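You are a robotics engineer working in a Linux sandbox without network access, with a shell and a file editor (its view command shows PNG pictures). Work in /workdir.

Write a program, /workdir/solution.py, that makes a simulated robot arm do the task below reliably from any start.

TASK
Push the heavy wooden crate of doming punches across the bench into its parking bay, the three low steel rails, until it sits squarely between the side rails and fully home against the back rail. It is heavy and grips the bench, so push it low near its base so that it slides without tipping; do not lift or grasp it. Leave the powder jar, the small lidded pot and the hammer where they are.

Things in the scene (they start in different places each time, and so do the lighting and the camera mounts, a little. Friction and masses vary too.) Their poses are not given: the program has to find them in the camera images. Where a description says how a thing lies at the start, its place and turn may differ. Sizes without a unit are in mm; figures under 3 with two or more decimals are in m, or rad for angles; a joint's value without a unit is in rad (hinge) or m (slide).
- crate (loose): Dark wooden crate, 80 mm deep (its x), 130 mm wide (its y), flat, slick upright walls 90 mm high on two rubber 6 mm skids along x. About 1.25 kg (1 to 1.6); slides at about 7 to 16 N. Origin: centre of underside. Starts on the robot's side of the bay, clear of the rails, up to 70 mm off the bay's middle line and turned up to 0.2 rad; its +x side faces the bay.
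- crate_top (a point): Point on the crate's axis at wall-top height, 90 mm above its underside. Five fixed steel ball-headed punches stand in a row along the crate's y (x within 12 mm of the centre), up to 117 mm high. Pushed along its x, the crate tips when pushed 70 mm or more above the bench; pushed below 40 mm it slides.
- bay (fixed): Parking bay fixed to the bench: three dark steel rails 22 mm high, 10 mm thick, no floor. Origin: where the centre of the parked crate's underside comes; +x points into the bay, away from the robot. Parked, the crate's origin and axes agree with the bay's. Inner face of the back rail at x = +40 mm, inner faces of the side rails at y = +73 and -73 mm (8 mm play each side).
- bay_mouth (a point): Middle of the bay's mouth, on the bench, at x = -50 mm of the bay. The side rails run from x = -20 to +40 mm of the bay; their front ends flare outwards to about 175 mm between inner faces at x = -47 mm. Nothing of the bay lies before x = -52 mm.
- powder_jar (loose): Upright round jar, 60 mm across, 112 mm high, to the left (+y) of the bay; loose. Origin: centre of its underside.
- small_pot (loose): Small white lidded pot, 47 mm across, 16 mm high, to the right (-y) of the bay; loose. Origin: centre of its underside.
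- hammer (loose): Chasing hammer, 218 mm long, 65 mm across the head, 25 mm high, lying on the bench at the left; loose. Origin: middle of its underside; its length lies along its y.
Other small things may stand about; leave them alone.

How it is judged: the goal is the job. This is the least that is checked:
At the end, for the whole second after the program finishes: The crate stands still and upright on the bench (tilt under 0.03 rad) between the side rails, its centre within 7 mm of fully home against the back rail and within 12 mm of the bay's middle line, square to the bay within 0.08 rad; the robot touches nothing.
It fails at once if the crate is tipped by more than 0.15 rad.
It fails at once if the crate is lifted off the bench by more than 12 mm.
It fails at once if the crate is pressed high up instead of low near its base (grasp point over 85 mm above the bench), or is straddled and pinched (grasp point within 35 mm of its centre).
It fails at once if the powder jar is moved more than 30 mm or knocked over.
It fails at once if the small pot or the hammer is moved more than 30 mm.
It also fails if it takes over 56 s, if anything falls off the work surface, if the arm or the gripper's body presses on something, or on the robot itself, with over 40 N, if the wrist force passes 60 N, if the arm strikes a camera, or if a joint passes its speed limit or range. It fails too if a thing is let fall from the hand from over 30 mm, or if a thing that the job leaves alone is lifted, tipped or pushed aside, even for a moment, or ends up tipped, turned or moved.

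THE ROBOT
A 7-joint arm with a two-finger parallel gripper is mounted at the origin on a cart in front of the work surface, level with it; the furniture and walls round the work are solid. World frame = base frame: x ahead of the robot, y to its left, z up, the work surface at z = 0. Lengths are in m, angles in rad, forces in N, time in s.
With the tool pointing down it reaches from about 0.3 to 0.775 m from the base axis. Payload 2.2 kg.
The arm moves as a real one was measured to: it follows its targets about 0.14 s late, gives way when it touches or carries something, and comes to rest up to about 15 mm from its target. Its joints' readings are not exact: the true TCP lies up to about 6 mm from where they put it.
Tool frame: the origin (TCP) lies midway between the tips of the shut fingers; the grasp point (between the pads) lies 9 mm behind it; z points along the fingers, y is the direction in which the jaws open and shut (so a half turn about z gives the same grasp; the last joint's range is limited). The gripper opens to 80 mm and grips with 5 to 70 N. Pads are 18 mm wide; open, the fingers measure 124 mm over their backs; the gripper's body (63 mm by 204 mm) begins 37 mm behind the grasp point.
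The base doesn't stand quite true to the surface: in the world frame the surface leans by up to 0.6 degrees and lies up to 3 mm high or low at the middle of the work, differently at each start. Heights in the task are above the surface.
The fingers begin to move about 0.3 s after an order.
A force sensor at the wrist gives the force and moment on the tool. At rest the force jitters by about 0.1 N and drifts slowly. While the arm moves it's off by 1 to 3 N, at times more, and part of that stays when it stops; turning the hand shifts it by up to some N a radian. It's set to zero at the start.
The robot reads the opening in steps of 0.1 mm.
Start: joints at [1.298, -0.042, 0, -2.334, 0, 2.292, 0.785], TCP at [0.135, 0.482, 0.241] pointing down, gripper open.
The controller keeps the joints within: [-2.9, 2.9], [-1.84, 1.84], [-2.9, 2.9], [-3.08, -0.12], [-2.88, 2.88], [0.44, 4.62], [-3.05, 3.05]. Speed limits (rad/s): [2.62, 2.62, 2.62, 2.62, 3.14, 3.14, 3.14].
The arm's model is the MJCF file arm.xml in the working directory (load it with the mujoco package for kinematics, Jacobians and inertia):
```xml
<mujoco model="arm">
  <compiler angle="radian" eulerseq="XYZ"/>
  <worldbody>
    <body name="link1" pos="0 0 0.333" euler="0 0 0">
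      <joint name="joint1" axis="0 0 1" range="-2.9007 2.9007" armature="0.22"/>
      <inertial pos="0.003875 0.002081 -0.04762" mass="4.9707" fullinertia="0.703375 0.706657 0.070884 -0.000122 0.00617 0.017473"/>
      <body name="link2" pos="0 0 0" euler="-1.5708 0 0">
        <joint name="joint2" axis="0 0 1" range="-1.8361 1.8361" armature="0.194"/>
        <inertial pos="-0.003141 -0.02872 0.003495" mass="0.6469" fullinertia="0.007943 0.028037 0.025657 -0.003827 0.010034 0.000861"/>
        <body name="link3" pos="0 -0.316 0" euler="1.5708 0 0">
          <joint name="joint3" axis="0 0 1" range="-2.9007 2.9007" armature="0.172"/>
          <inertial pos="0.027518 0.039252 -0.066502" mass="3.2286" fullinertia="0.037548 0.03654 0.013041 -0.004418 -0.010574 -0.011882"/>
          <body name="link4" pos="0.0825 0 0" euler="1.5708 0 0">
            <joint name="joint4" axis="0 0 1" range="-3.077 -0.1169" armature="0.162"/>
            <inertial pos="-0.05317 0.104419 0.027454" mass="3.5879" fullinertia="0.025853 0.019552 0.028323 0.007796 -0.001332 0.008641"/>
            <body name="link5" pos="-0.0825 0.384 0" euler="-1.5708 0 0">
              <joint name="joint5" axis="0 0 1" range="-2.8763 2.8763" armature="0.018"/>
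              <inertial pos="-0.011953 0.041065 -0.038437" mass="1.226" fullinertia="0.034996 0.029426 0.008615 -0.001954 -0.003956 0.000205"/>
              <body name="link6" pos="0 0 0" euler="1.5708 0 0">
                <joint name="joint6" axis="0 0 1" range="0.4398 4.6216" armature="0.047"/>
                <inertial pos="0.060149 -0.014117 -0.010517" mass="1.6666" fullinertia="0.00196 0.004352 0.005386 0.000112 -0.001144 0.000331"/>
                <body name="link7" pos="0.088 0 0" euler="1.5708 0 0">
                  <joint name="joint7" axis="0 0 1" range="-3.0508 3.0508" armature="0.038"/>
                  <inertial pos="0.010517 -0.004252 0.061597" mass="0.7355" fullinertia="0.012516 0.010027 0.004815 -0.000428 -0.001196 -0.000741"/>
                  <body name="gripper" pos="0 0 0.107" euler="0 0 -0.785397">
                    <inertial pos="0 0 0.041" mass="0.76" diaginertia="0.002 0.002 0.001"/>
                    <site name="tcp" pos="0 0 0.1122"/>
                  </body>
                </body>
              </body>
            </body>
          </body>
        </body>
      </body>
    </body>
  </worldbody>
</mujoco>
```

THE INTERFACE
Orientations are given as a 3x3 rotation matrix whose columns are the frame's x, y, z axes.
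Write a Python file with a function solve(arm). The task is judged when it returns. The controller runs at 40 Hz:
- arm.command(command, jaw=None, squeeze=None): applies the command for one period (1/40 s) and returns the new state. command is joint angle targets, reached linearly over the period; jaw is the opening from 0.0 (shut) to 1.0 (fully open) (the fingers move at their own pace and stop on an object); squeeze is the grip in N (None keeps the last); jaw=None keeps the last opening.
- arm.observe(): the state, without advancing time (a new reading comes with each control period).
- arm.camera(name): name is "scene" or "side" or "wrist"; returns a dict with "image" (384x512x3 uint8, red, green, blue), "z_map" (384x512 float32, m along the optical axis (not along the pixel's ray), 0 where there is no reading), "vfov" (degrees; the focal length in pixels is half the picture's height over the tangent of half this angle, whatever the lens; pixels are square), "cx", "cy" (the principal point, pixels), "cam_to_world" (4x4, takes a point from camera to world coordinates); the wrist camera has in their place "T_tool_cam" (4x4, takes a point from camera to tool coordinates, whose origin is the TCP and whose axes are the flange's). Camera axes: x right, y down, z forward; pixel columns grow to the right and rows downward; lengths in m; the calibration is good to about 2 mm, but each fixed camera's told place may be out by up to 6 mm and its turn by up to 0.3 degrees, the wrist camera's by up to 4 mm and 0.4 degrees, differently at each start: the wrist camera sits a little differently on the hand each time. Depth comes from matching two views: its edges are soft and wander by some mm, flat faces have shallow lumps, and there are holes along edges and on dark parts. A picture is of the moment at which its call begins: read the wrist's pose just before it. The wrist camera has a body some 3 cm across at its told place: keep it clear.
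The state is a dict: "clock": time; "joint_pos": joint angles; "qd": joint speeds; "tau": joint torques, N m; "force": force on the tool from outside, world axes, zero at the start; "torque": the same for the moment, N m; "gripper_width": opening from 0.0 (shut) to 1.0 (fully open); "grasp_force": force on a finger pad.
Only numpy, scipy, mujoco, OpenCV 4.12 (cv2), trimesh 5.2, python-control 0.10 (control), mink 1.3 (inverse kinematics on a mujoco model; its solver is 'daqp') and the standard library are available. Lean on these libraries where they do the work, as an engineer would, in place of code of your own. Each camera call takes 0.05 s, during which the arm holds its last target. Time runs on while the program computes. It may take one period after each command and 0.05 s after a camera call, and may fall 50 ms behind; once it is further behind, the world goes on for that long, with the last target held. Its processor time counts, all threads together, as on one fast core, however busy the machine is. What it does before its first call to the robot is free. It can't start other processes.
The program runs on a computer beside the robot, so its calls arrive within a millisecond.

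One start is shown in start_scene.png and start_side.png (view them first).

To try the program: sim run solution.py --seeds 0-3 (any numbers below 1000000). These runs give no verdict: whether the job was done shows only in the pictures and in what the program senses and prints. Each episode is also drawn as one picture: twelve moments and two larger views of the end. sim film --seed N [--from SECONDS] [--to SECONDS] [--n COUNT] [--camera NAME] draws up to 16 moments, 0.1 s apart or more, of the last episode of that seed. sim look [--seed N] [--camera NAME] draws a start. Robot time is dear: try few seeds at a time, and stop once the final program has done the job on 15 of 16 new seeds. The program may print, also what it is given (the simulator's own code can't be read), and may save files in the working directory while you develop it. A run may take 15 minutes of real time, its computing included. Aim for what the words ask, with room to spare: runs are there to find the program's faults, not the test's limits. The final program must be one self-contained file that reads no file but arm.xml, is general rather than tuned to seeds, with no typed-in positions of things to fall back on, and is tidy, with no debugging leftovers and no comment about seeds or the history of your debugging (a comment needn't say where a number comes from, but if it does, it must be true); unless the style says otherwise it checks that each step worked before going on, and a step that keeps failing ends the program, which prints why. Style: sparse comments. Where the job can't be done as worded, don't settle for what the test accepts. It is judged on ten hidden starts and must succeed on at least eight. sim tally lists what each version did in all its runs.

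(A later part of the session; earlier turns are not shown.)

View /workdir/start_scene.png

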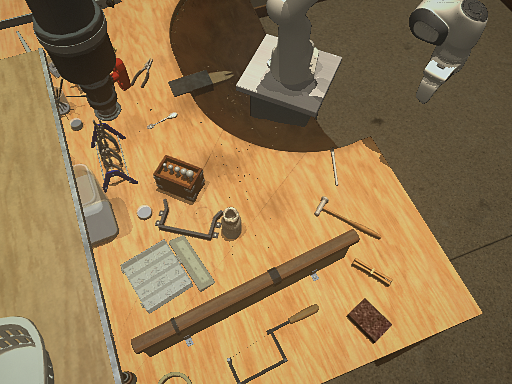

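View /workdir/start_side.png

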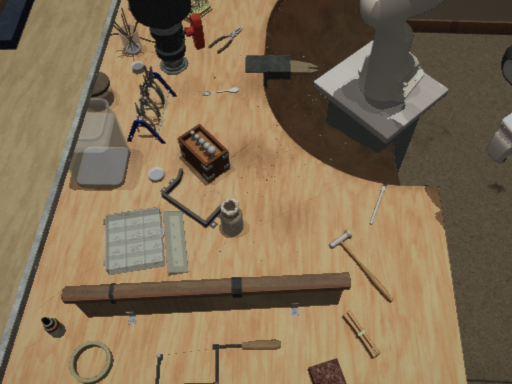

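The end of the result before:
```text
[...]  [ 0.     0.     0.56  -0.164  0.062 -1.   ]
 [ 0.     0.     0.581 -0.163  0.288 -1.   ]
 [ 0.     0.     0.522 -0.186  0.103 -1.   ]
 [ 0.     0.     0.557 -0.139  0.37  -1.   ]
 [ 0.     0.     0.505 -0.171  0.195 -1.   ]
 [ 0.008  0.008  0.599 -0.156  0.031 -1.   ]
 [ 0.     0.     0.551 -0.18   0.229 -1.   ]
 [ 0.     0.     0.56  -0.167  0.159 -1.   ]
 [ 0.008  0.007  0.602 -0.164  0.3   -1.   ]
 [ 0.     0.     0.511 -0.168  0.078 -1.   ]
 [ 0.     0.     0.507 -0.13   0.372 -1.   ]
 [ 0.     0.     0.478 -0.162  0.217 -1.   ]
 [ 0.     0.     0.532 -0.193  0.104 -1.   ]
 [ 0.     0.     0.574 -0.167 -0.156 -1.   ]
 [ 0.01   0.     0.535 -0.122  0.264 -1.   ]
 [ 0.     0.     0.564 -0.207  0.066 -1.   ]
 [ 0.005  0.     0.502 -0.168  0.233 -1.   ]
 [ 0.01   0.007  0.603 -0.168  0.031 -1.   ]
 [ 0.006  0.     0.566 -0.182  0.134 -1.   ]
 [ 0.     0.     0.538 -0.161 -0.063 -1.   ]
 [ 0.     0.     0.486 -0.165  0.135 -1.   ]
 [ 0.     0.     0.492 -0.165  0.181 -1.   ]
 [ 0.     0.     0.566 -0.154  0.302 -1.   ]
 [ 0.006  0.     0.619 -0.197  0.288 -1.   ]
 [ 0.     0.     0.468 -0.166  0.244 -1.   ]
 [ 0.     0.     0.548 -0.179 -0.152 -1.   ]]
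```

```bash
cd /workdir; cat solution.py > retry.py; cat >> retry.py <<'E'

_sl=Job.slide;_n=[0]
def _slide(self,k,seat):
    if seat and not _n[0]:
        _n[0]=1;k.end=k.end-0.012*k.direction[:2];return _sl(self,k,False)
    return _sl(self,k,seat)
Job.slide=_slide
E
sim run retry.py --seeds 3; sim run solution.py --seeds 100-103
```

```text
seed 3: ran (23.43 s, 0.08 s of it while the program computed)
  peaks (forces smoothed over 0.04 s; joint_speed as a share of its limit): {'wrist_N': 31.43, 'joint_speed': 0.63}
  printed:
    2.1 s: crate at x -135.2 mm, y -9.4 mm, yaw -0.135 rad in the bay's frame
    push ended +0.1 mm from its goal with 5.0 N
    13.2 s: crate at x -12.5 mm, y -1.0 mm, yaw -0.002 rad in the bay's frame
    push ended +1.6 mm from its goal with 30.8 N
    22.1 s: crate at x -0.3 mm, y -0.8 mm, yaw -0.003 rad in the bay's frame
    the crate is parked
seed 3 drawn, picture: /workdir/pics/film_34_3.png
1 run
seed 100: ran (27.95 s, 0.38 s of it while the program computed)
  peaks (forces smoothed over 0.04 s; joint_speed as a share of its limit): {'wrist_N': 18.37, 'joint_speed': 0.62}
  printed:
    1.8 s: crate at x -108.8 mm, y 13.3 mm, yaw 0.164 rad in the bay's frame
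    4.3 s: crate at x -108.8 mm, y 13.3 mm, yaw 0.166 rad in the bay's frame
    push ended +0.1 mm from its goal with 8.7 N
    12.0 s: crate at x -106.8 mm, y 3.8 mm, yaw 0.168 rad in the bay's frame
    14.5 s: crate at x -106.7 mm, y 3.3 mm, yaw 0.170 rad in the bay's frame
    push ended +2.9 mm from its goal with 18.3 N
    26.6 s: crate at x -0.3 mm, y -2.5 mm, yaw -0.007 rad in the bay's frame
    the crate is parked
seed 101: ran (37.51 s, 0.48 s of it while the program computed)
  peaks (forces smoothed over 0.04 s; joint_speed as a share of its limit): {'wrist_N': 16.94, 'joint_speed': 0.62}
  printed:
    2.1 s: crate at x -129.2 mm, y 58.6 mm, yaw -0.059 rad in the bay's frame
    4.8 s: crate at x -129.6 mm, y 58.7 mm, yaw -0.056 rad in the bay's frame
    push ended +0.1 mm from its goal with 6.1 N
    13.0 s: crate at x -125.4 mm, y 31.3 mm, yaw -0.011 rad in the bay's frame
    push ended +0.1 mm from its goal with 6.2 N
    21.1 s: crate at x -121.2 mm, y 3.5 mm, yaw 0.032 rad in the bay's frame
    24.0 s: crate at x -120.7 mm, y 4.0 mm, yaw 0.027 rad in the bay's frame
    push ended +2.5 mm from its goal with 17.3 N
    36.2 s: crate at x -0.8 mm, y 0.1 mm, yaw 0.001 rad in the bay's frame
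    the crate is parked
seed 102: ran (15.08 s, 0.08 s of it while the program computed)
  peaks (forces smoothed over 0.04 s; joint_speed as a share of its limit): {'wrist_N': 14.04, 'joint_speed': 0.62}
  printed:
    2.2 s: crate at x -117.5 mm, y -5.5 mm, yaw 0.029 rad in the bay's frame
    push ended -2.0 mm from its goal with 14.7 N
    13.7 s: crate at x -0.2 mm, y -1.3 mm, yaw 0.000 rad in the bay's frame
    the crate is parked
seed 103: ran (37.36 s, 0.41 s of it while the program computed)
  peaks (forces smoothed over 0.04 s; joint_speed as a share of its limit): {'wrist_N': 12.54, 'joint_speed': 0.63}
  printed:
    2.5 s: crate at x -112.7 mm, y -54.6 mm, yaw 0.064 rad in the bay's frame
    5.2 s: crate at x -112.3 mm, y -54.7 mm, yaw 0.063 rad in the bay's frame
    push ended +0.1 mm from its goal with 4.4 N
    13.1 s: crate at x -108.3 mm, y -28.0 mm, yaw 0.040 rad in the bay's frame
    push ended +0.0 mm from its goal with 4.5 N
    21.1 s: crate at x -104.1 mm, y -1.4 mm, yaw 0.010 rad in the bay's frame
    24.1 s: crate at x -104.4 mm, y -1.9 mm, yaw 0.005 rad in the bay's frame
    push ended +1.5 mm from its goal with 13.2 N
    36.0 s: crate at x -0.3 mm, y -1.9 mm, yaw 0.001 rad in the bay's frame
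    the crate is parked
seed 100 drawn, picture: /workdir/pics/film_38_100.png
seed 101 drawn, picture: /workdir/pics/film_38_101.png
seed 102 drawn, picture: /workdir/pics/film_38_102.png
seed 103 drawn, picture: /workdir/pics/film_38_103.png
4 run
```

```bash
cd /workdir; sim run solution.py --seeds 104-109; python -c "
import cv2,numpy as np,glob
r=[]
for s in range(100,110):
    im=cv2.imread(sorted(glob.glob(f'pics/film_*_{s}.png'))[-1]);a=cv2.resize(im[:225,:300],(500,375));b=cv2.resize(im[450:675,900:],(500,375));c=cv2.resize(im[675:,:600],(500,375));r.append(np.hstack([a,b,c]))
cv2.imwrite('v.png',np.vstack(r[:5]));cv2.imwrite('v2.png',np.vstack(r[5:]))"
```

View /workdir/v.png

View /workdir/v2.png

```text
seed 104: ran (29.57 s, 0.35 s of it while the program computed)
  peaks (forces smoothed over 0.04 s; joint_speed as a share of its limit): {'wrist_N': 14.53, 'joint_speed': 0.63}
  printed:
    2.1 s: crate at x -126.5 mm, y 34.9 mm, yaw -0.037 rad in the bay's frame
    5.0 s: crate at x -126.5 mm, y 35.1 mm, yaw -0.037 rad in the bay's frame
    push ended +0.2 mm from its goal with 5.0 N
    13.1 s: crate at x -121.8 mm, y 2.2 mm, yaw 0.004 rad in the bay's frame
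    16.1 s: crate at x -121.8 mm, y 1.9 mm, yaw 0.011 rad in the bay's frame
    push ended +2.4 mm from its goal with 14.8 N
    28.2 s: crate at x 0.1 mm, y -0.9 mm, yaw 0.001 rad in the bay's frame
    the crate is parked
seed 105: ran (29.43 s, 0.36 s of it while the program computed)
  peaks (forces smoothed over 0.04 s; joint_speed as a share of its limit): {'wrist_N': 18.38, 'joint_speed': 0.62}
  printed:
    2.1 s: crate at x -125.7 mm, y -40.6 mm, yaw 0.017 rad in the bay's frame
    5.1 s: crate at x -125.5 mm, y -40.5 mm, yaw 0.015 rad in the bay's frame
    push ended +0.2 mm from its goal with 5.9 N
    13.3 s: crate at x -121.3 mm, y 0.9 mm, yaw -0.013 rad in the bay's frame
    16.3 s: crate at x -121.5 mm, y 0.6 mm, yaw -0.010 rad in the bay's frame
    push ended -0.1 mm from its goal with 18.1 N
    28.1 s: crate at x 0.2 mm, y 0.7 mm, yaw 0.004 rad in the bay's frame
    the crate is parked
seed 106: ran (36.09 s, 0.44 s of it while the program computed)
  peaks (forces smoothed over 0.04 s; joint_speed as a share of its limit): {'wrist_N': 12.86, 'joint_speed': 0.62}
  printed:
    2.5 s: crate at x -110.8 mm, y -50.7 mm, yaw -0.124 rad in the bay's frame
    5.0 s: crate at x -110.3 mm, y -50.3 mm, yaw -0.123 rad in the bay's frame
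    push ended +0.1 mm from its goal with 5.3 N
    12.9 s: crate at x -105.9 mm, y -25.6 mm, yaw -0.146 rad in the bay's frame
    push ended +0.2 mm from its goal with 4.6 N
    20.8 s: crate at x -101.0 mm, y -0.4 mm, yaw -0.171 rad in the bay's frame
    23.4 s: crate at x -101.7 mm, y -0.8 mm, yaw -0.174 rad in the bay's frame
    push ended -1.1 mm from its goal with 12.9 N
    34.7 s: crate at x -1.0 mm, y 0.5 mm, yaw -0.004 rad in the bay's frame
    the crate is parked
seed 107: ran (37.08 s, 0.4 s of it while the program computed)
  peaks (forces smoothed over 0.04 s; joint_speed as a share of its limit): {'wrist_N': 14.01, 'joint_speed': 0.63}
  printed:
    2.2 s: crate at x -124.2 mm, y -58.1 mm, yaw 0.196 rad in the bay's frame
    5.2 s: crate at x -123.8 mm, y -57.9 mm, yaw 0.187 rad in the bay's frame
    push ended +0.1 mm from its goal with 6.0 N
    13.2 s: crate at x -116.7 mm, y -24.6 mm, yaw 0.130 rad in the bay's frame
    push ended +0.0 mm from its goal with 5.8 N
    21.0 s: crate at x -112.0 mm, y 2.9 mm, yaw 0.086 rad in the bay's frame
    24.1 s: crate at x -112.4 mm, y 2.6 mm, yaw 0.089 rad in the bay's frame
    push ended -1.1 mm from its goal with 14.7 N
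    35.7 s: crate at x -0.3 mm, y 0.6 mm, yaw 0.004 rad in the bay's frame
    the crate is parked
seed 108: ran (37.43 s, 0.43 s of it while the program computed)
  peaks (forces smoothed over 0.04 s; joint_speed as a share of its limit): {'wrist_N': 13.35, 'joint_speed': 0.63}
  printed:
    2.4 s: crate at x -132.7 mm, y -59.1 mm, yaw 0.153 rad in the bay's frame
    5.2 s: crate at x -132.2 mm, y -59.0 mm, yaw 0.159 rad in the bay's frame
    push ended +0.2 mm from its goal with 4.7 N
    13.3 s: crate at x -125.5 mm, y -27.5 mm, yaw 0.093 rad in the bay's frame
    push ended +0.2 mm from its goal with 4.3 N
    21.2 s: crate at x -120.5 mm, y 0.5 mm, yaw 0.045 rad in the bay's frame
    24.1 s: crate at x -120.6 mm, y -0.1 mm, yaw 0.045 rad in the bay's frame
    push ended +1.1 mm from its goal with 13.4 N
    36.1 s: crate at x -1.1 mm, y -2.6 mm, yaw -0.001 rad in the bay's frame
    the crate is parked
seed 109: ran (30.05 s, 0.35 s of it while the program computed)
  peaks (forces smoothed over 0.04 s; joint_speed as a share of its limit): {'wrist_N': 13.77, 'joint_speed': 0.65}
  printed:
    1.9 s: crate at x -121.4 mm, y -42.0 mm, yaw 0.004 rad in the bay's frame
    5.4 s: crate at x -120.7 mm, y -41.9 mm, yaw 0.005 rad in the bay's frame
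    push ended +0.1 mm from its goal with 5.6 N
    13.7 s: crate at x -116.4 mm, y 2.7 mm, yaw -0.017 rad in the bay's frame
    17.2 s: crate at x -116.6 mm, y 2.3 mm, yaw -0.020 rad in the bay's frame
    push ended -1.9 mm from its goal with 13.6 N
    28.7 s: crate at x -0.8 mm, y -0.8 mm, yaw -0.001 rad in the bay's frame
    the crate is parked
seed 104 drawn, picture: /workdir/pics/film_44_104.png
seed 105 drawn, picture: /workdir/pics/film_44_105.png
seed 106 drawn, picture: /workdir/pics/film_44_106.png
seed 107 drawn, picture: /workdir/pics/film_44_107.png
seed 108 drawn, picture: /workdir/pics/film_44_108.png
seed 109 drawn, picture: /workdir/pics/film_44_109.png
6 run
```

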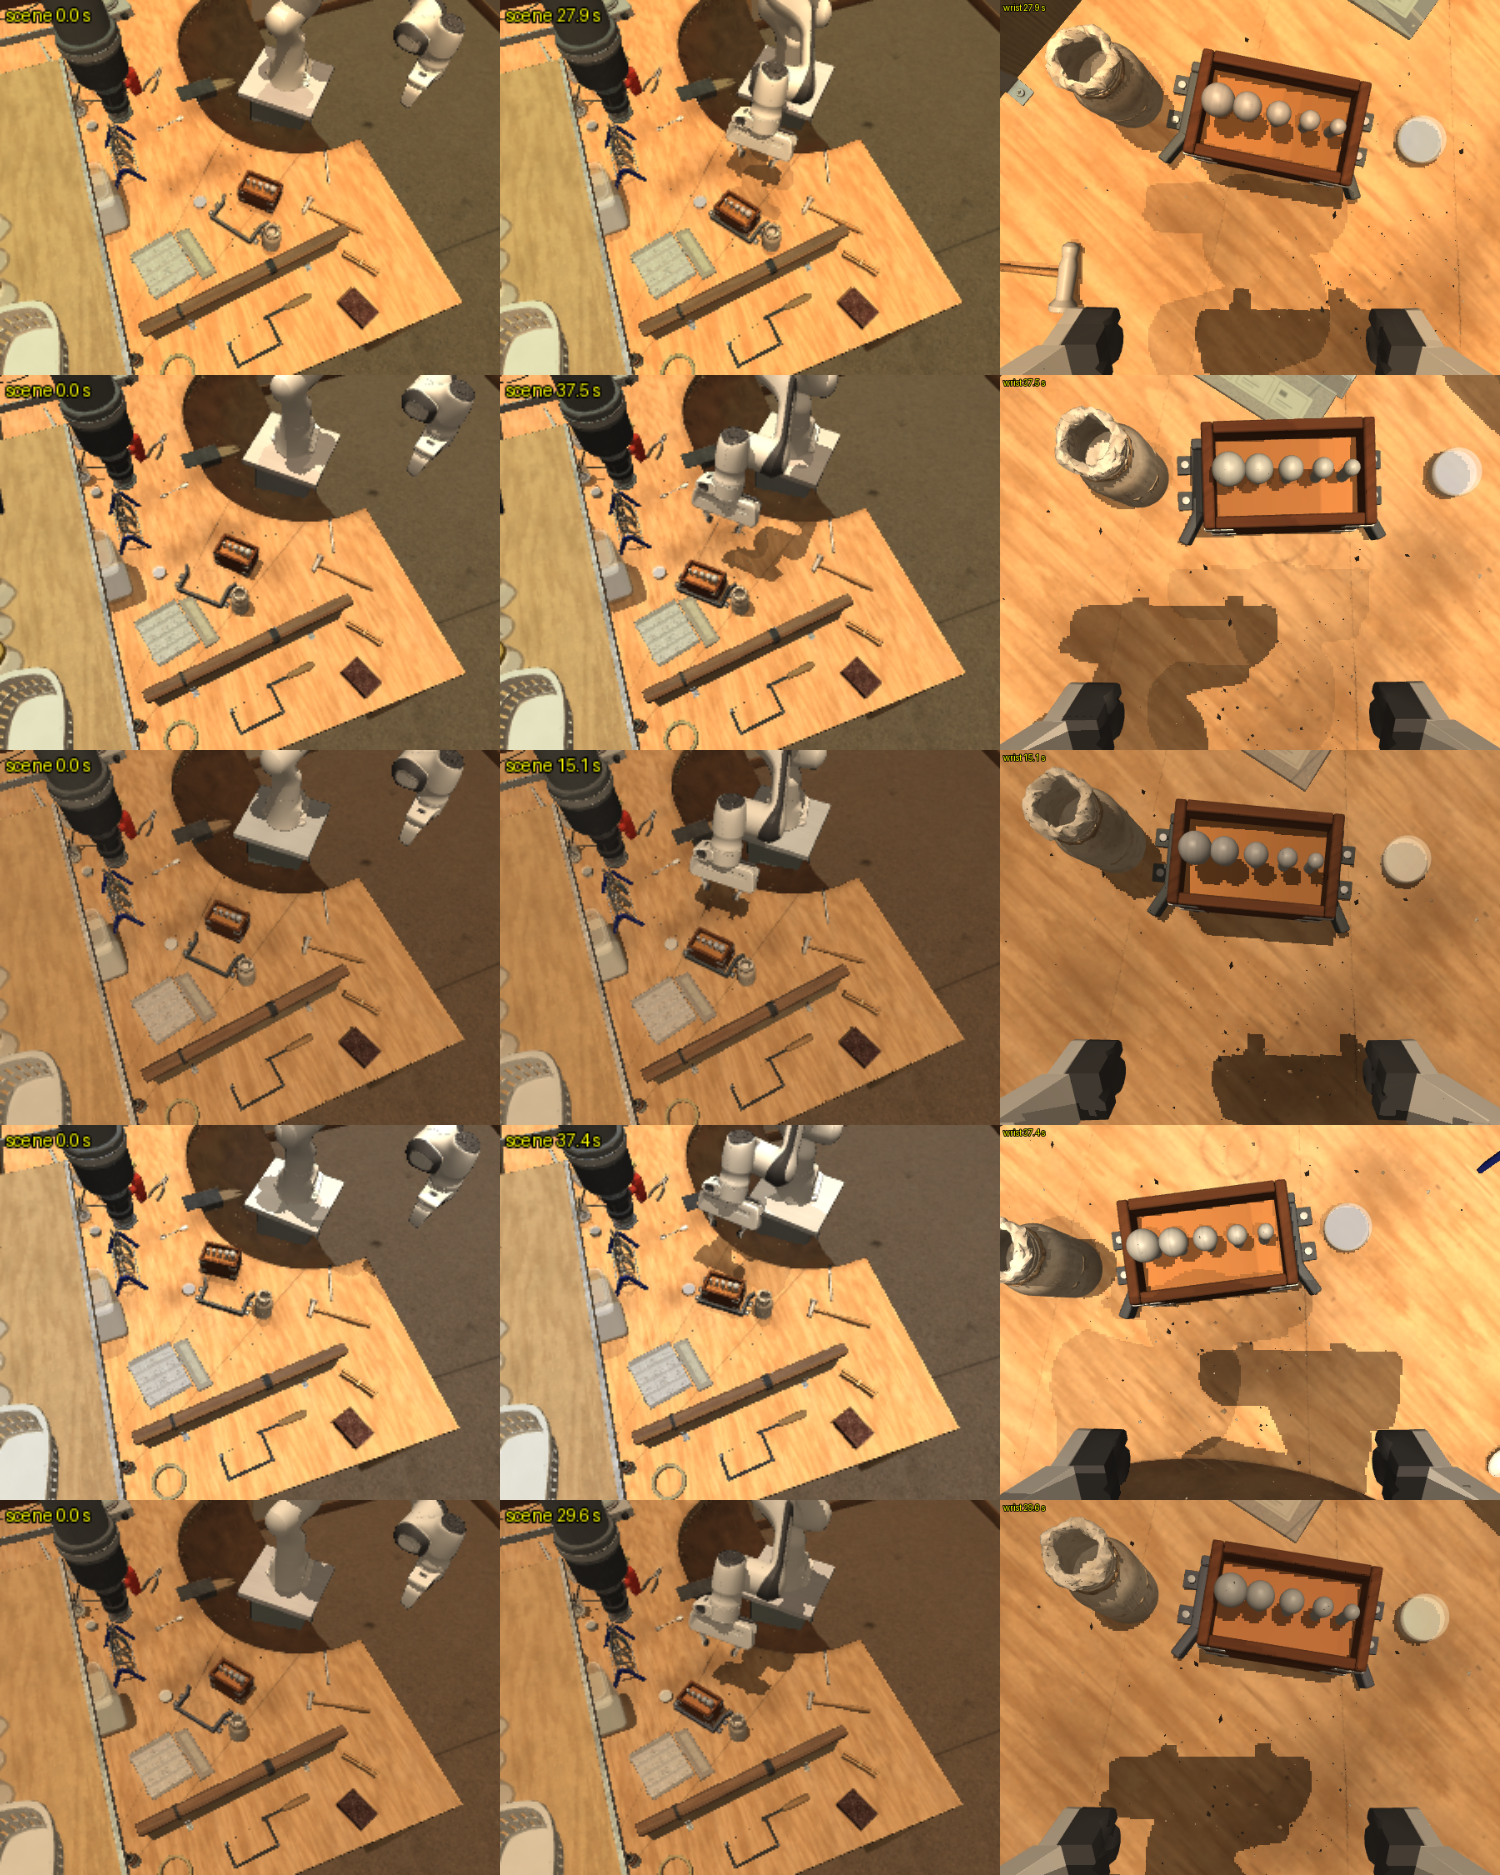

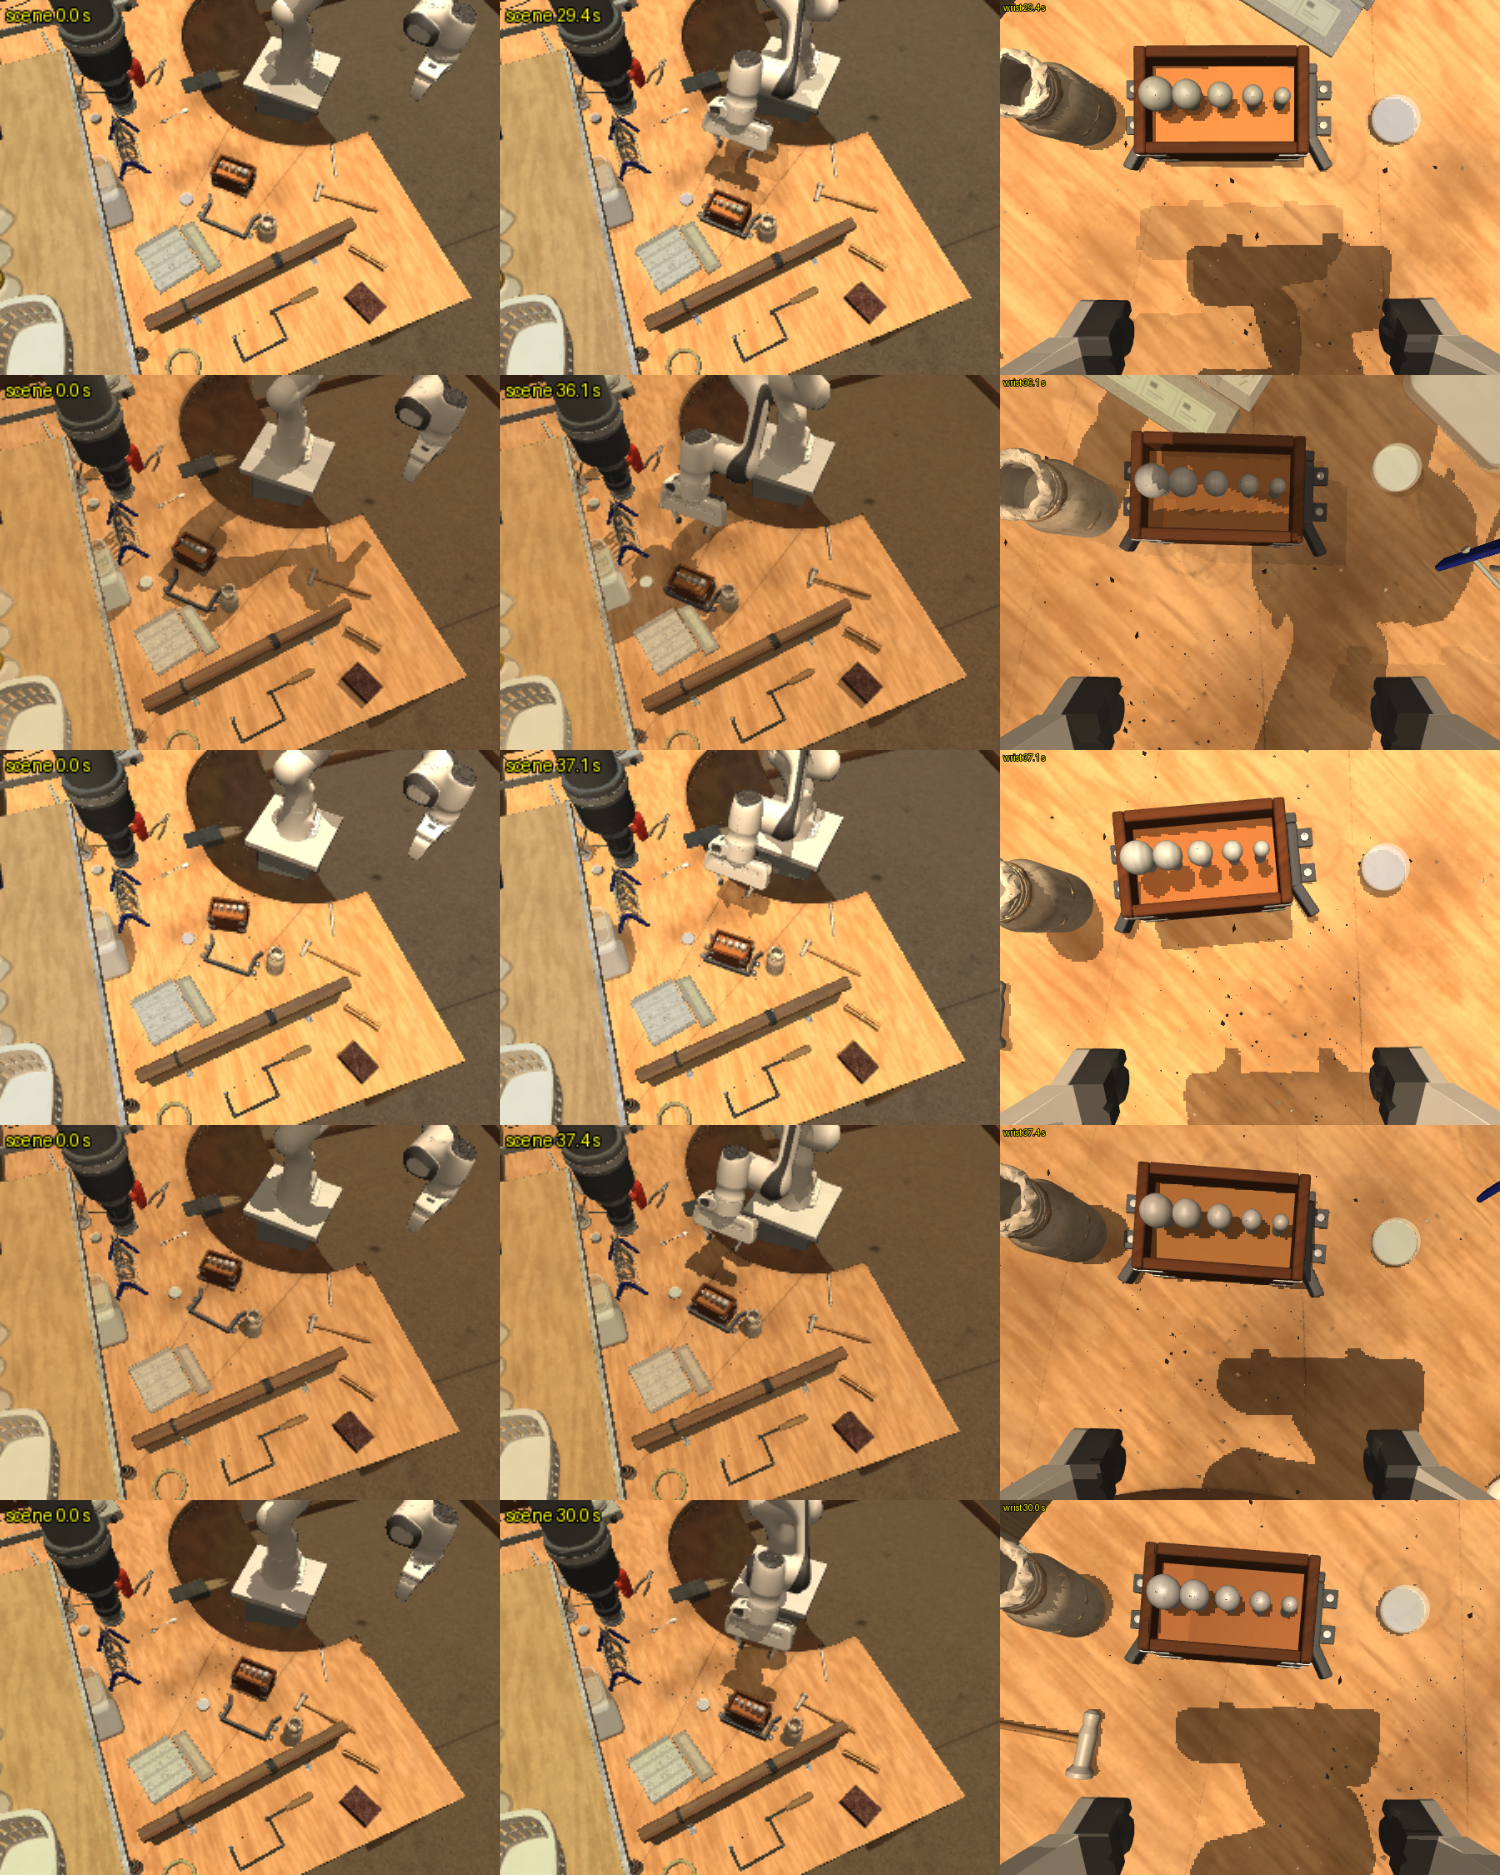

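```bash
cd /workdir; sim run solution.py --seeds 110-115; python -c "
import cv2,numpy as np,glob
r=[]
for s in range(110,116):
    im=cv2.imread(sorted(glob.glob(f'pics/film_*_{s}.png'))[-1]);a=cv2.resize(im[:225,:300],(440,330));b=cv2.resize(im[450:675,900:],(440,330));c=cv2.resize(im[675:,:600],(440,330));r.append(np.hstack([a,b,c]))
cv2.imwrite('v.png',np.vstack(r))"; sim tally solution.py
```

View /workdir/v.png

```text
seed 110: ran (37.34 s, 0.47 s of it while the program computed)
  peaks (forces smoothed over 0.04 s; joint_speed as a share of its limit): {'wrist_N': 17.31, 'joint_speed': 0.63}
  printed:
    2.0 s: crate at x -131.9 mm, y 51.8 mm, yaw 0.081 rad in the bay's frame
    4.7 s: crate at x -131.9 mm, y 52.0 mm, yaw 0.089 rad in the bay's frame
    push ended +0.1 mm from its goal with 7.5 N
    12.7 s: crate at x -129.3 mm, y 29.3 mm, yaw 0.103 rad in the bay's frame
    push ended +0.2 mm from its goal with 7.2 N
    20.7 s: crate at x -125.6 mm, y 3.5 mm, yaw 0.129 rad in the bay's frame
    23.5 s: crate at x -125.7 mm, y 3.3 mm, yaw 0.124 rad in the bay's frame
    push ended +2.5 mm from its goal with 17.2 N
    36.0 s: crate at x -0.9 mm, y -1.2 mm, yaw 0.003 rad in the bay's frame
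    the crate is parked
seed 111: ran (6.7 s, 0.25 s of it while the program computed)
  peaks (forces smoothed over 0.04 s; joint_speed as a share of its limit): {'wrist_N': 1.27, 'joint_speed': 0.63}
  printed:
    2.9 s: crate at x -115.5 mm, y -53.7 mm, yaw 0.187 rad in the bay's frame
    5.2 s: crate at x -115.0 mm, y -53.9 mm, yaw 0.189 rad in the bay's frame
    stopped: no room for the hand beside the crate
seed 112: ran (15.89 s, 0.09 s of it while the program computed)
  peaks (forces smoothed over 0.04 s; joint_speed as a share of its limit): {'wrist_N': 12.92, 'joint_speed': 0.62}
  printed:
    2.1 s: crate at x -136.7 mm, y -0.5 mm, yaw -0.096 rad in the bay's frame
    push ended -1.0 mm from its goal with 13.1 N
    14.5 s: crate at x -0.9 mm, y 0.6 mm, yaw 0.002 rad in the bay's frame
    the crate is parked
seed 113: ran (36.74 s, 0.42 s of it while the program computed)
  peaks (forces smoothed over 0.04 s; joint_speed as a share of its limit): {'wrist_N': 14.42, 'joint_speed': 0.63}
  printed:
    2.1 s: crate at x -125.5 mm, y 69.6 mm, yaw -0.131 rad in the bay's frame
    5.0 s: crate at x -124.8 mm, y 69.8 mm, yaw -0.134 rad in the bay's frame
    push ended +0.1 mm from its goal with 5.8 N
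    13.2 s: crate at x -117.5 mm, y 30.8 mm, yaw -0.048 rad in the bay's frame
    push ended +0.0 mm from its goal with 6.4 N
    21.2 s: crate at x -111.5 mm, y -2.2 mm, yaw 0.018 rad in the bay's frame
    24.3 s: crate at x -111.7 mm, y -2.2 mm, yaw 0.014 rad in the bay's frame
    push ended -3.8 mm from its goal with 14.5 N
    35.4 s: crate at x -0.5 mm, y -1.6 mm, yaw 0.001 rad in the bay's frame
    the crate is parked
seed 114: ran (29.72 s, 0.35 s of it while the program computed)
  peaks (forces smoothed over 0.04 s; joint_speed as a share of its limit): {'wrist_N': 16.03, 'joint_speed': 0.63}
  printed:
    2.4 s: crate at x -120.6 mm, y 20.8 mm, yaw 0.004 rad in the bay's frame
    5.5 s: crate at x -120.4 mm, y 21.1 mm, yaw 0.004 rad in the bay's frame
    push ended +0.0 mm from its goal with 7.0 N
    13.4 s: crate at x -117.3 mm, y -0.0 mm, yaw 0.032 rad in the bay's frame
    16.6 s: crate at x -117.5 mm, y 0.2 mm, yaw 0.032 rad in the bay's frame
    push ended +0.0 mm from its goal with 16.3 N
    28.4 s: crate at x -0.8 mm, y -0.7 mm, yaw -0.003 rad in the bay's frame
    the crate is parked
seed 115: ran (36.53 s, 0.46 s of it while the program computed)
  peaks (forces smoothed over 0.04 s; joint_speed as a share of its limit): {'wrist_N': 13.44, 'joint_speed': 0.63}
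  printed:
    2.4 s: crate at x -138.5 mm, y -53.1 mm, yaw -0.032 rad in the bay's frame
    5.0 s: crate at x -137.6 mm, y -53.1 mm, yaw -0.038 rad in the bay's frame
    push ended +0.0 mm from its goal with 4.8 N
    12.8 s: crate at x -133.3 mm, y -22.9 mm, yaw -0.066 rad in the bay's frame
    push ended +0.1 mm from its goal with 5.8 N
    20.6 s: crate at x -129.9 mm, y 3.2 mm, yaw -0.089 rad in the bay's frame
    23.4 s: crate at x -130.5 mm, y 2.9 mm, yaw -0.086 rad in the bay's frame
    push ended -4.1 mm from its goal with 13.9 N
    35.2 s: crate at x -0.4 mm, y -0.0 mm, yaw 0.003 rad in the bay's frame
    the crate is parked
seed 110 drawn, picture: /workdir/pics/film_50_110.png
seed 111 drawn, picture: /workdir/pics/film_50_111.png
seed 112 drawn, picture: /workdir/pics/film_50_112.png
seed 113 drawn, picture: /workdir/pics/film_50_113.png
seed 114 drawn, picture: /workdir/pics/film_50_114.png
seed 115 drawn, picture: /workdir/pics/film_50_115.png
6 run
version 1, grab.py: 20 runs, on seeds 0-19; peak wrist force 0 N, highest fall 0 mm, largest shift of a thing to be left alone 0 mm
version 2, probe.py: 8 runs, on seeds 0-7; peak wrist force 3 N, highest fall 0 mm, largest shift of a thing to be left alone 0 mm
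version 3, dbg.py: 2 runs, on seeds 0-1; peak wrist force 18 N, highest fall 0 mm, largest shift of a thing to be left alone 0 mm
version 4, dbg.py: 3 runs, on seeds 0,2,5; peak wrist force 15 N, highest fall 0 mm, largest shift of a thing to be left alone 0 mm
version 5, retry.py: 1 runs, on seeds 3; peak wrist force 31 N, highest fall 0 mm, largest shift of a thing to be left alone 0 mm
version 6, solution.py as it stands: 16 runs, on seeds 100-115; peak wrist force 18 N, highest fall 0 mm, largest shift of a thing to be left alone 0 mm
```

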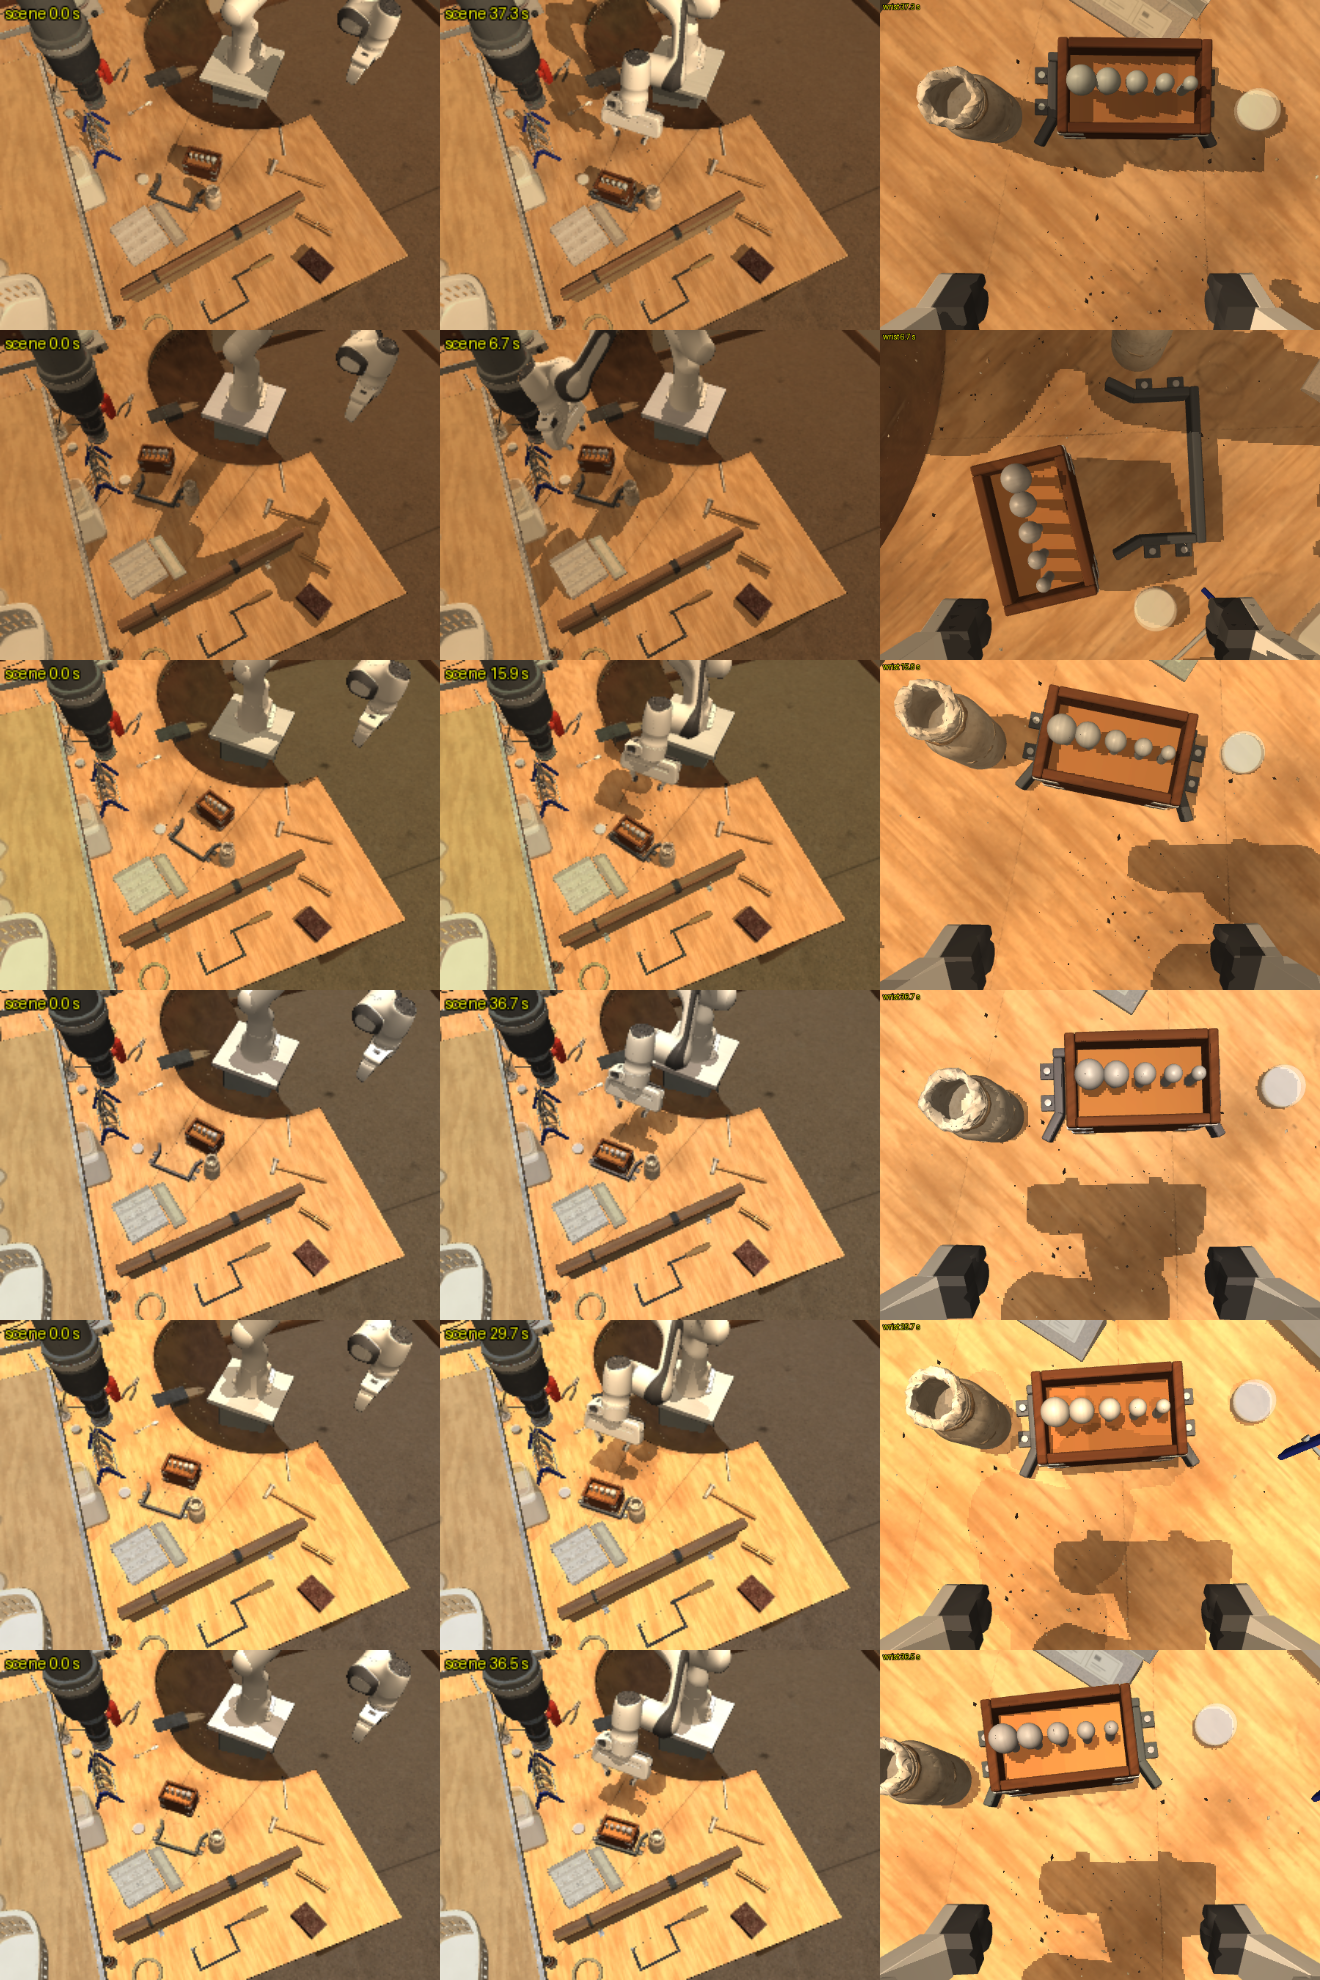

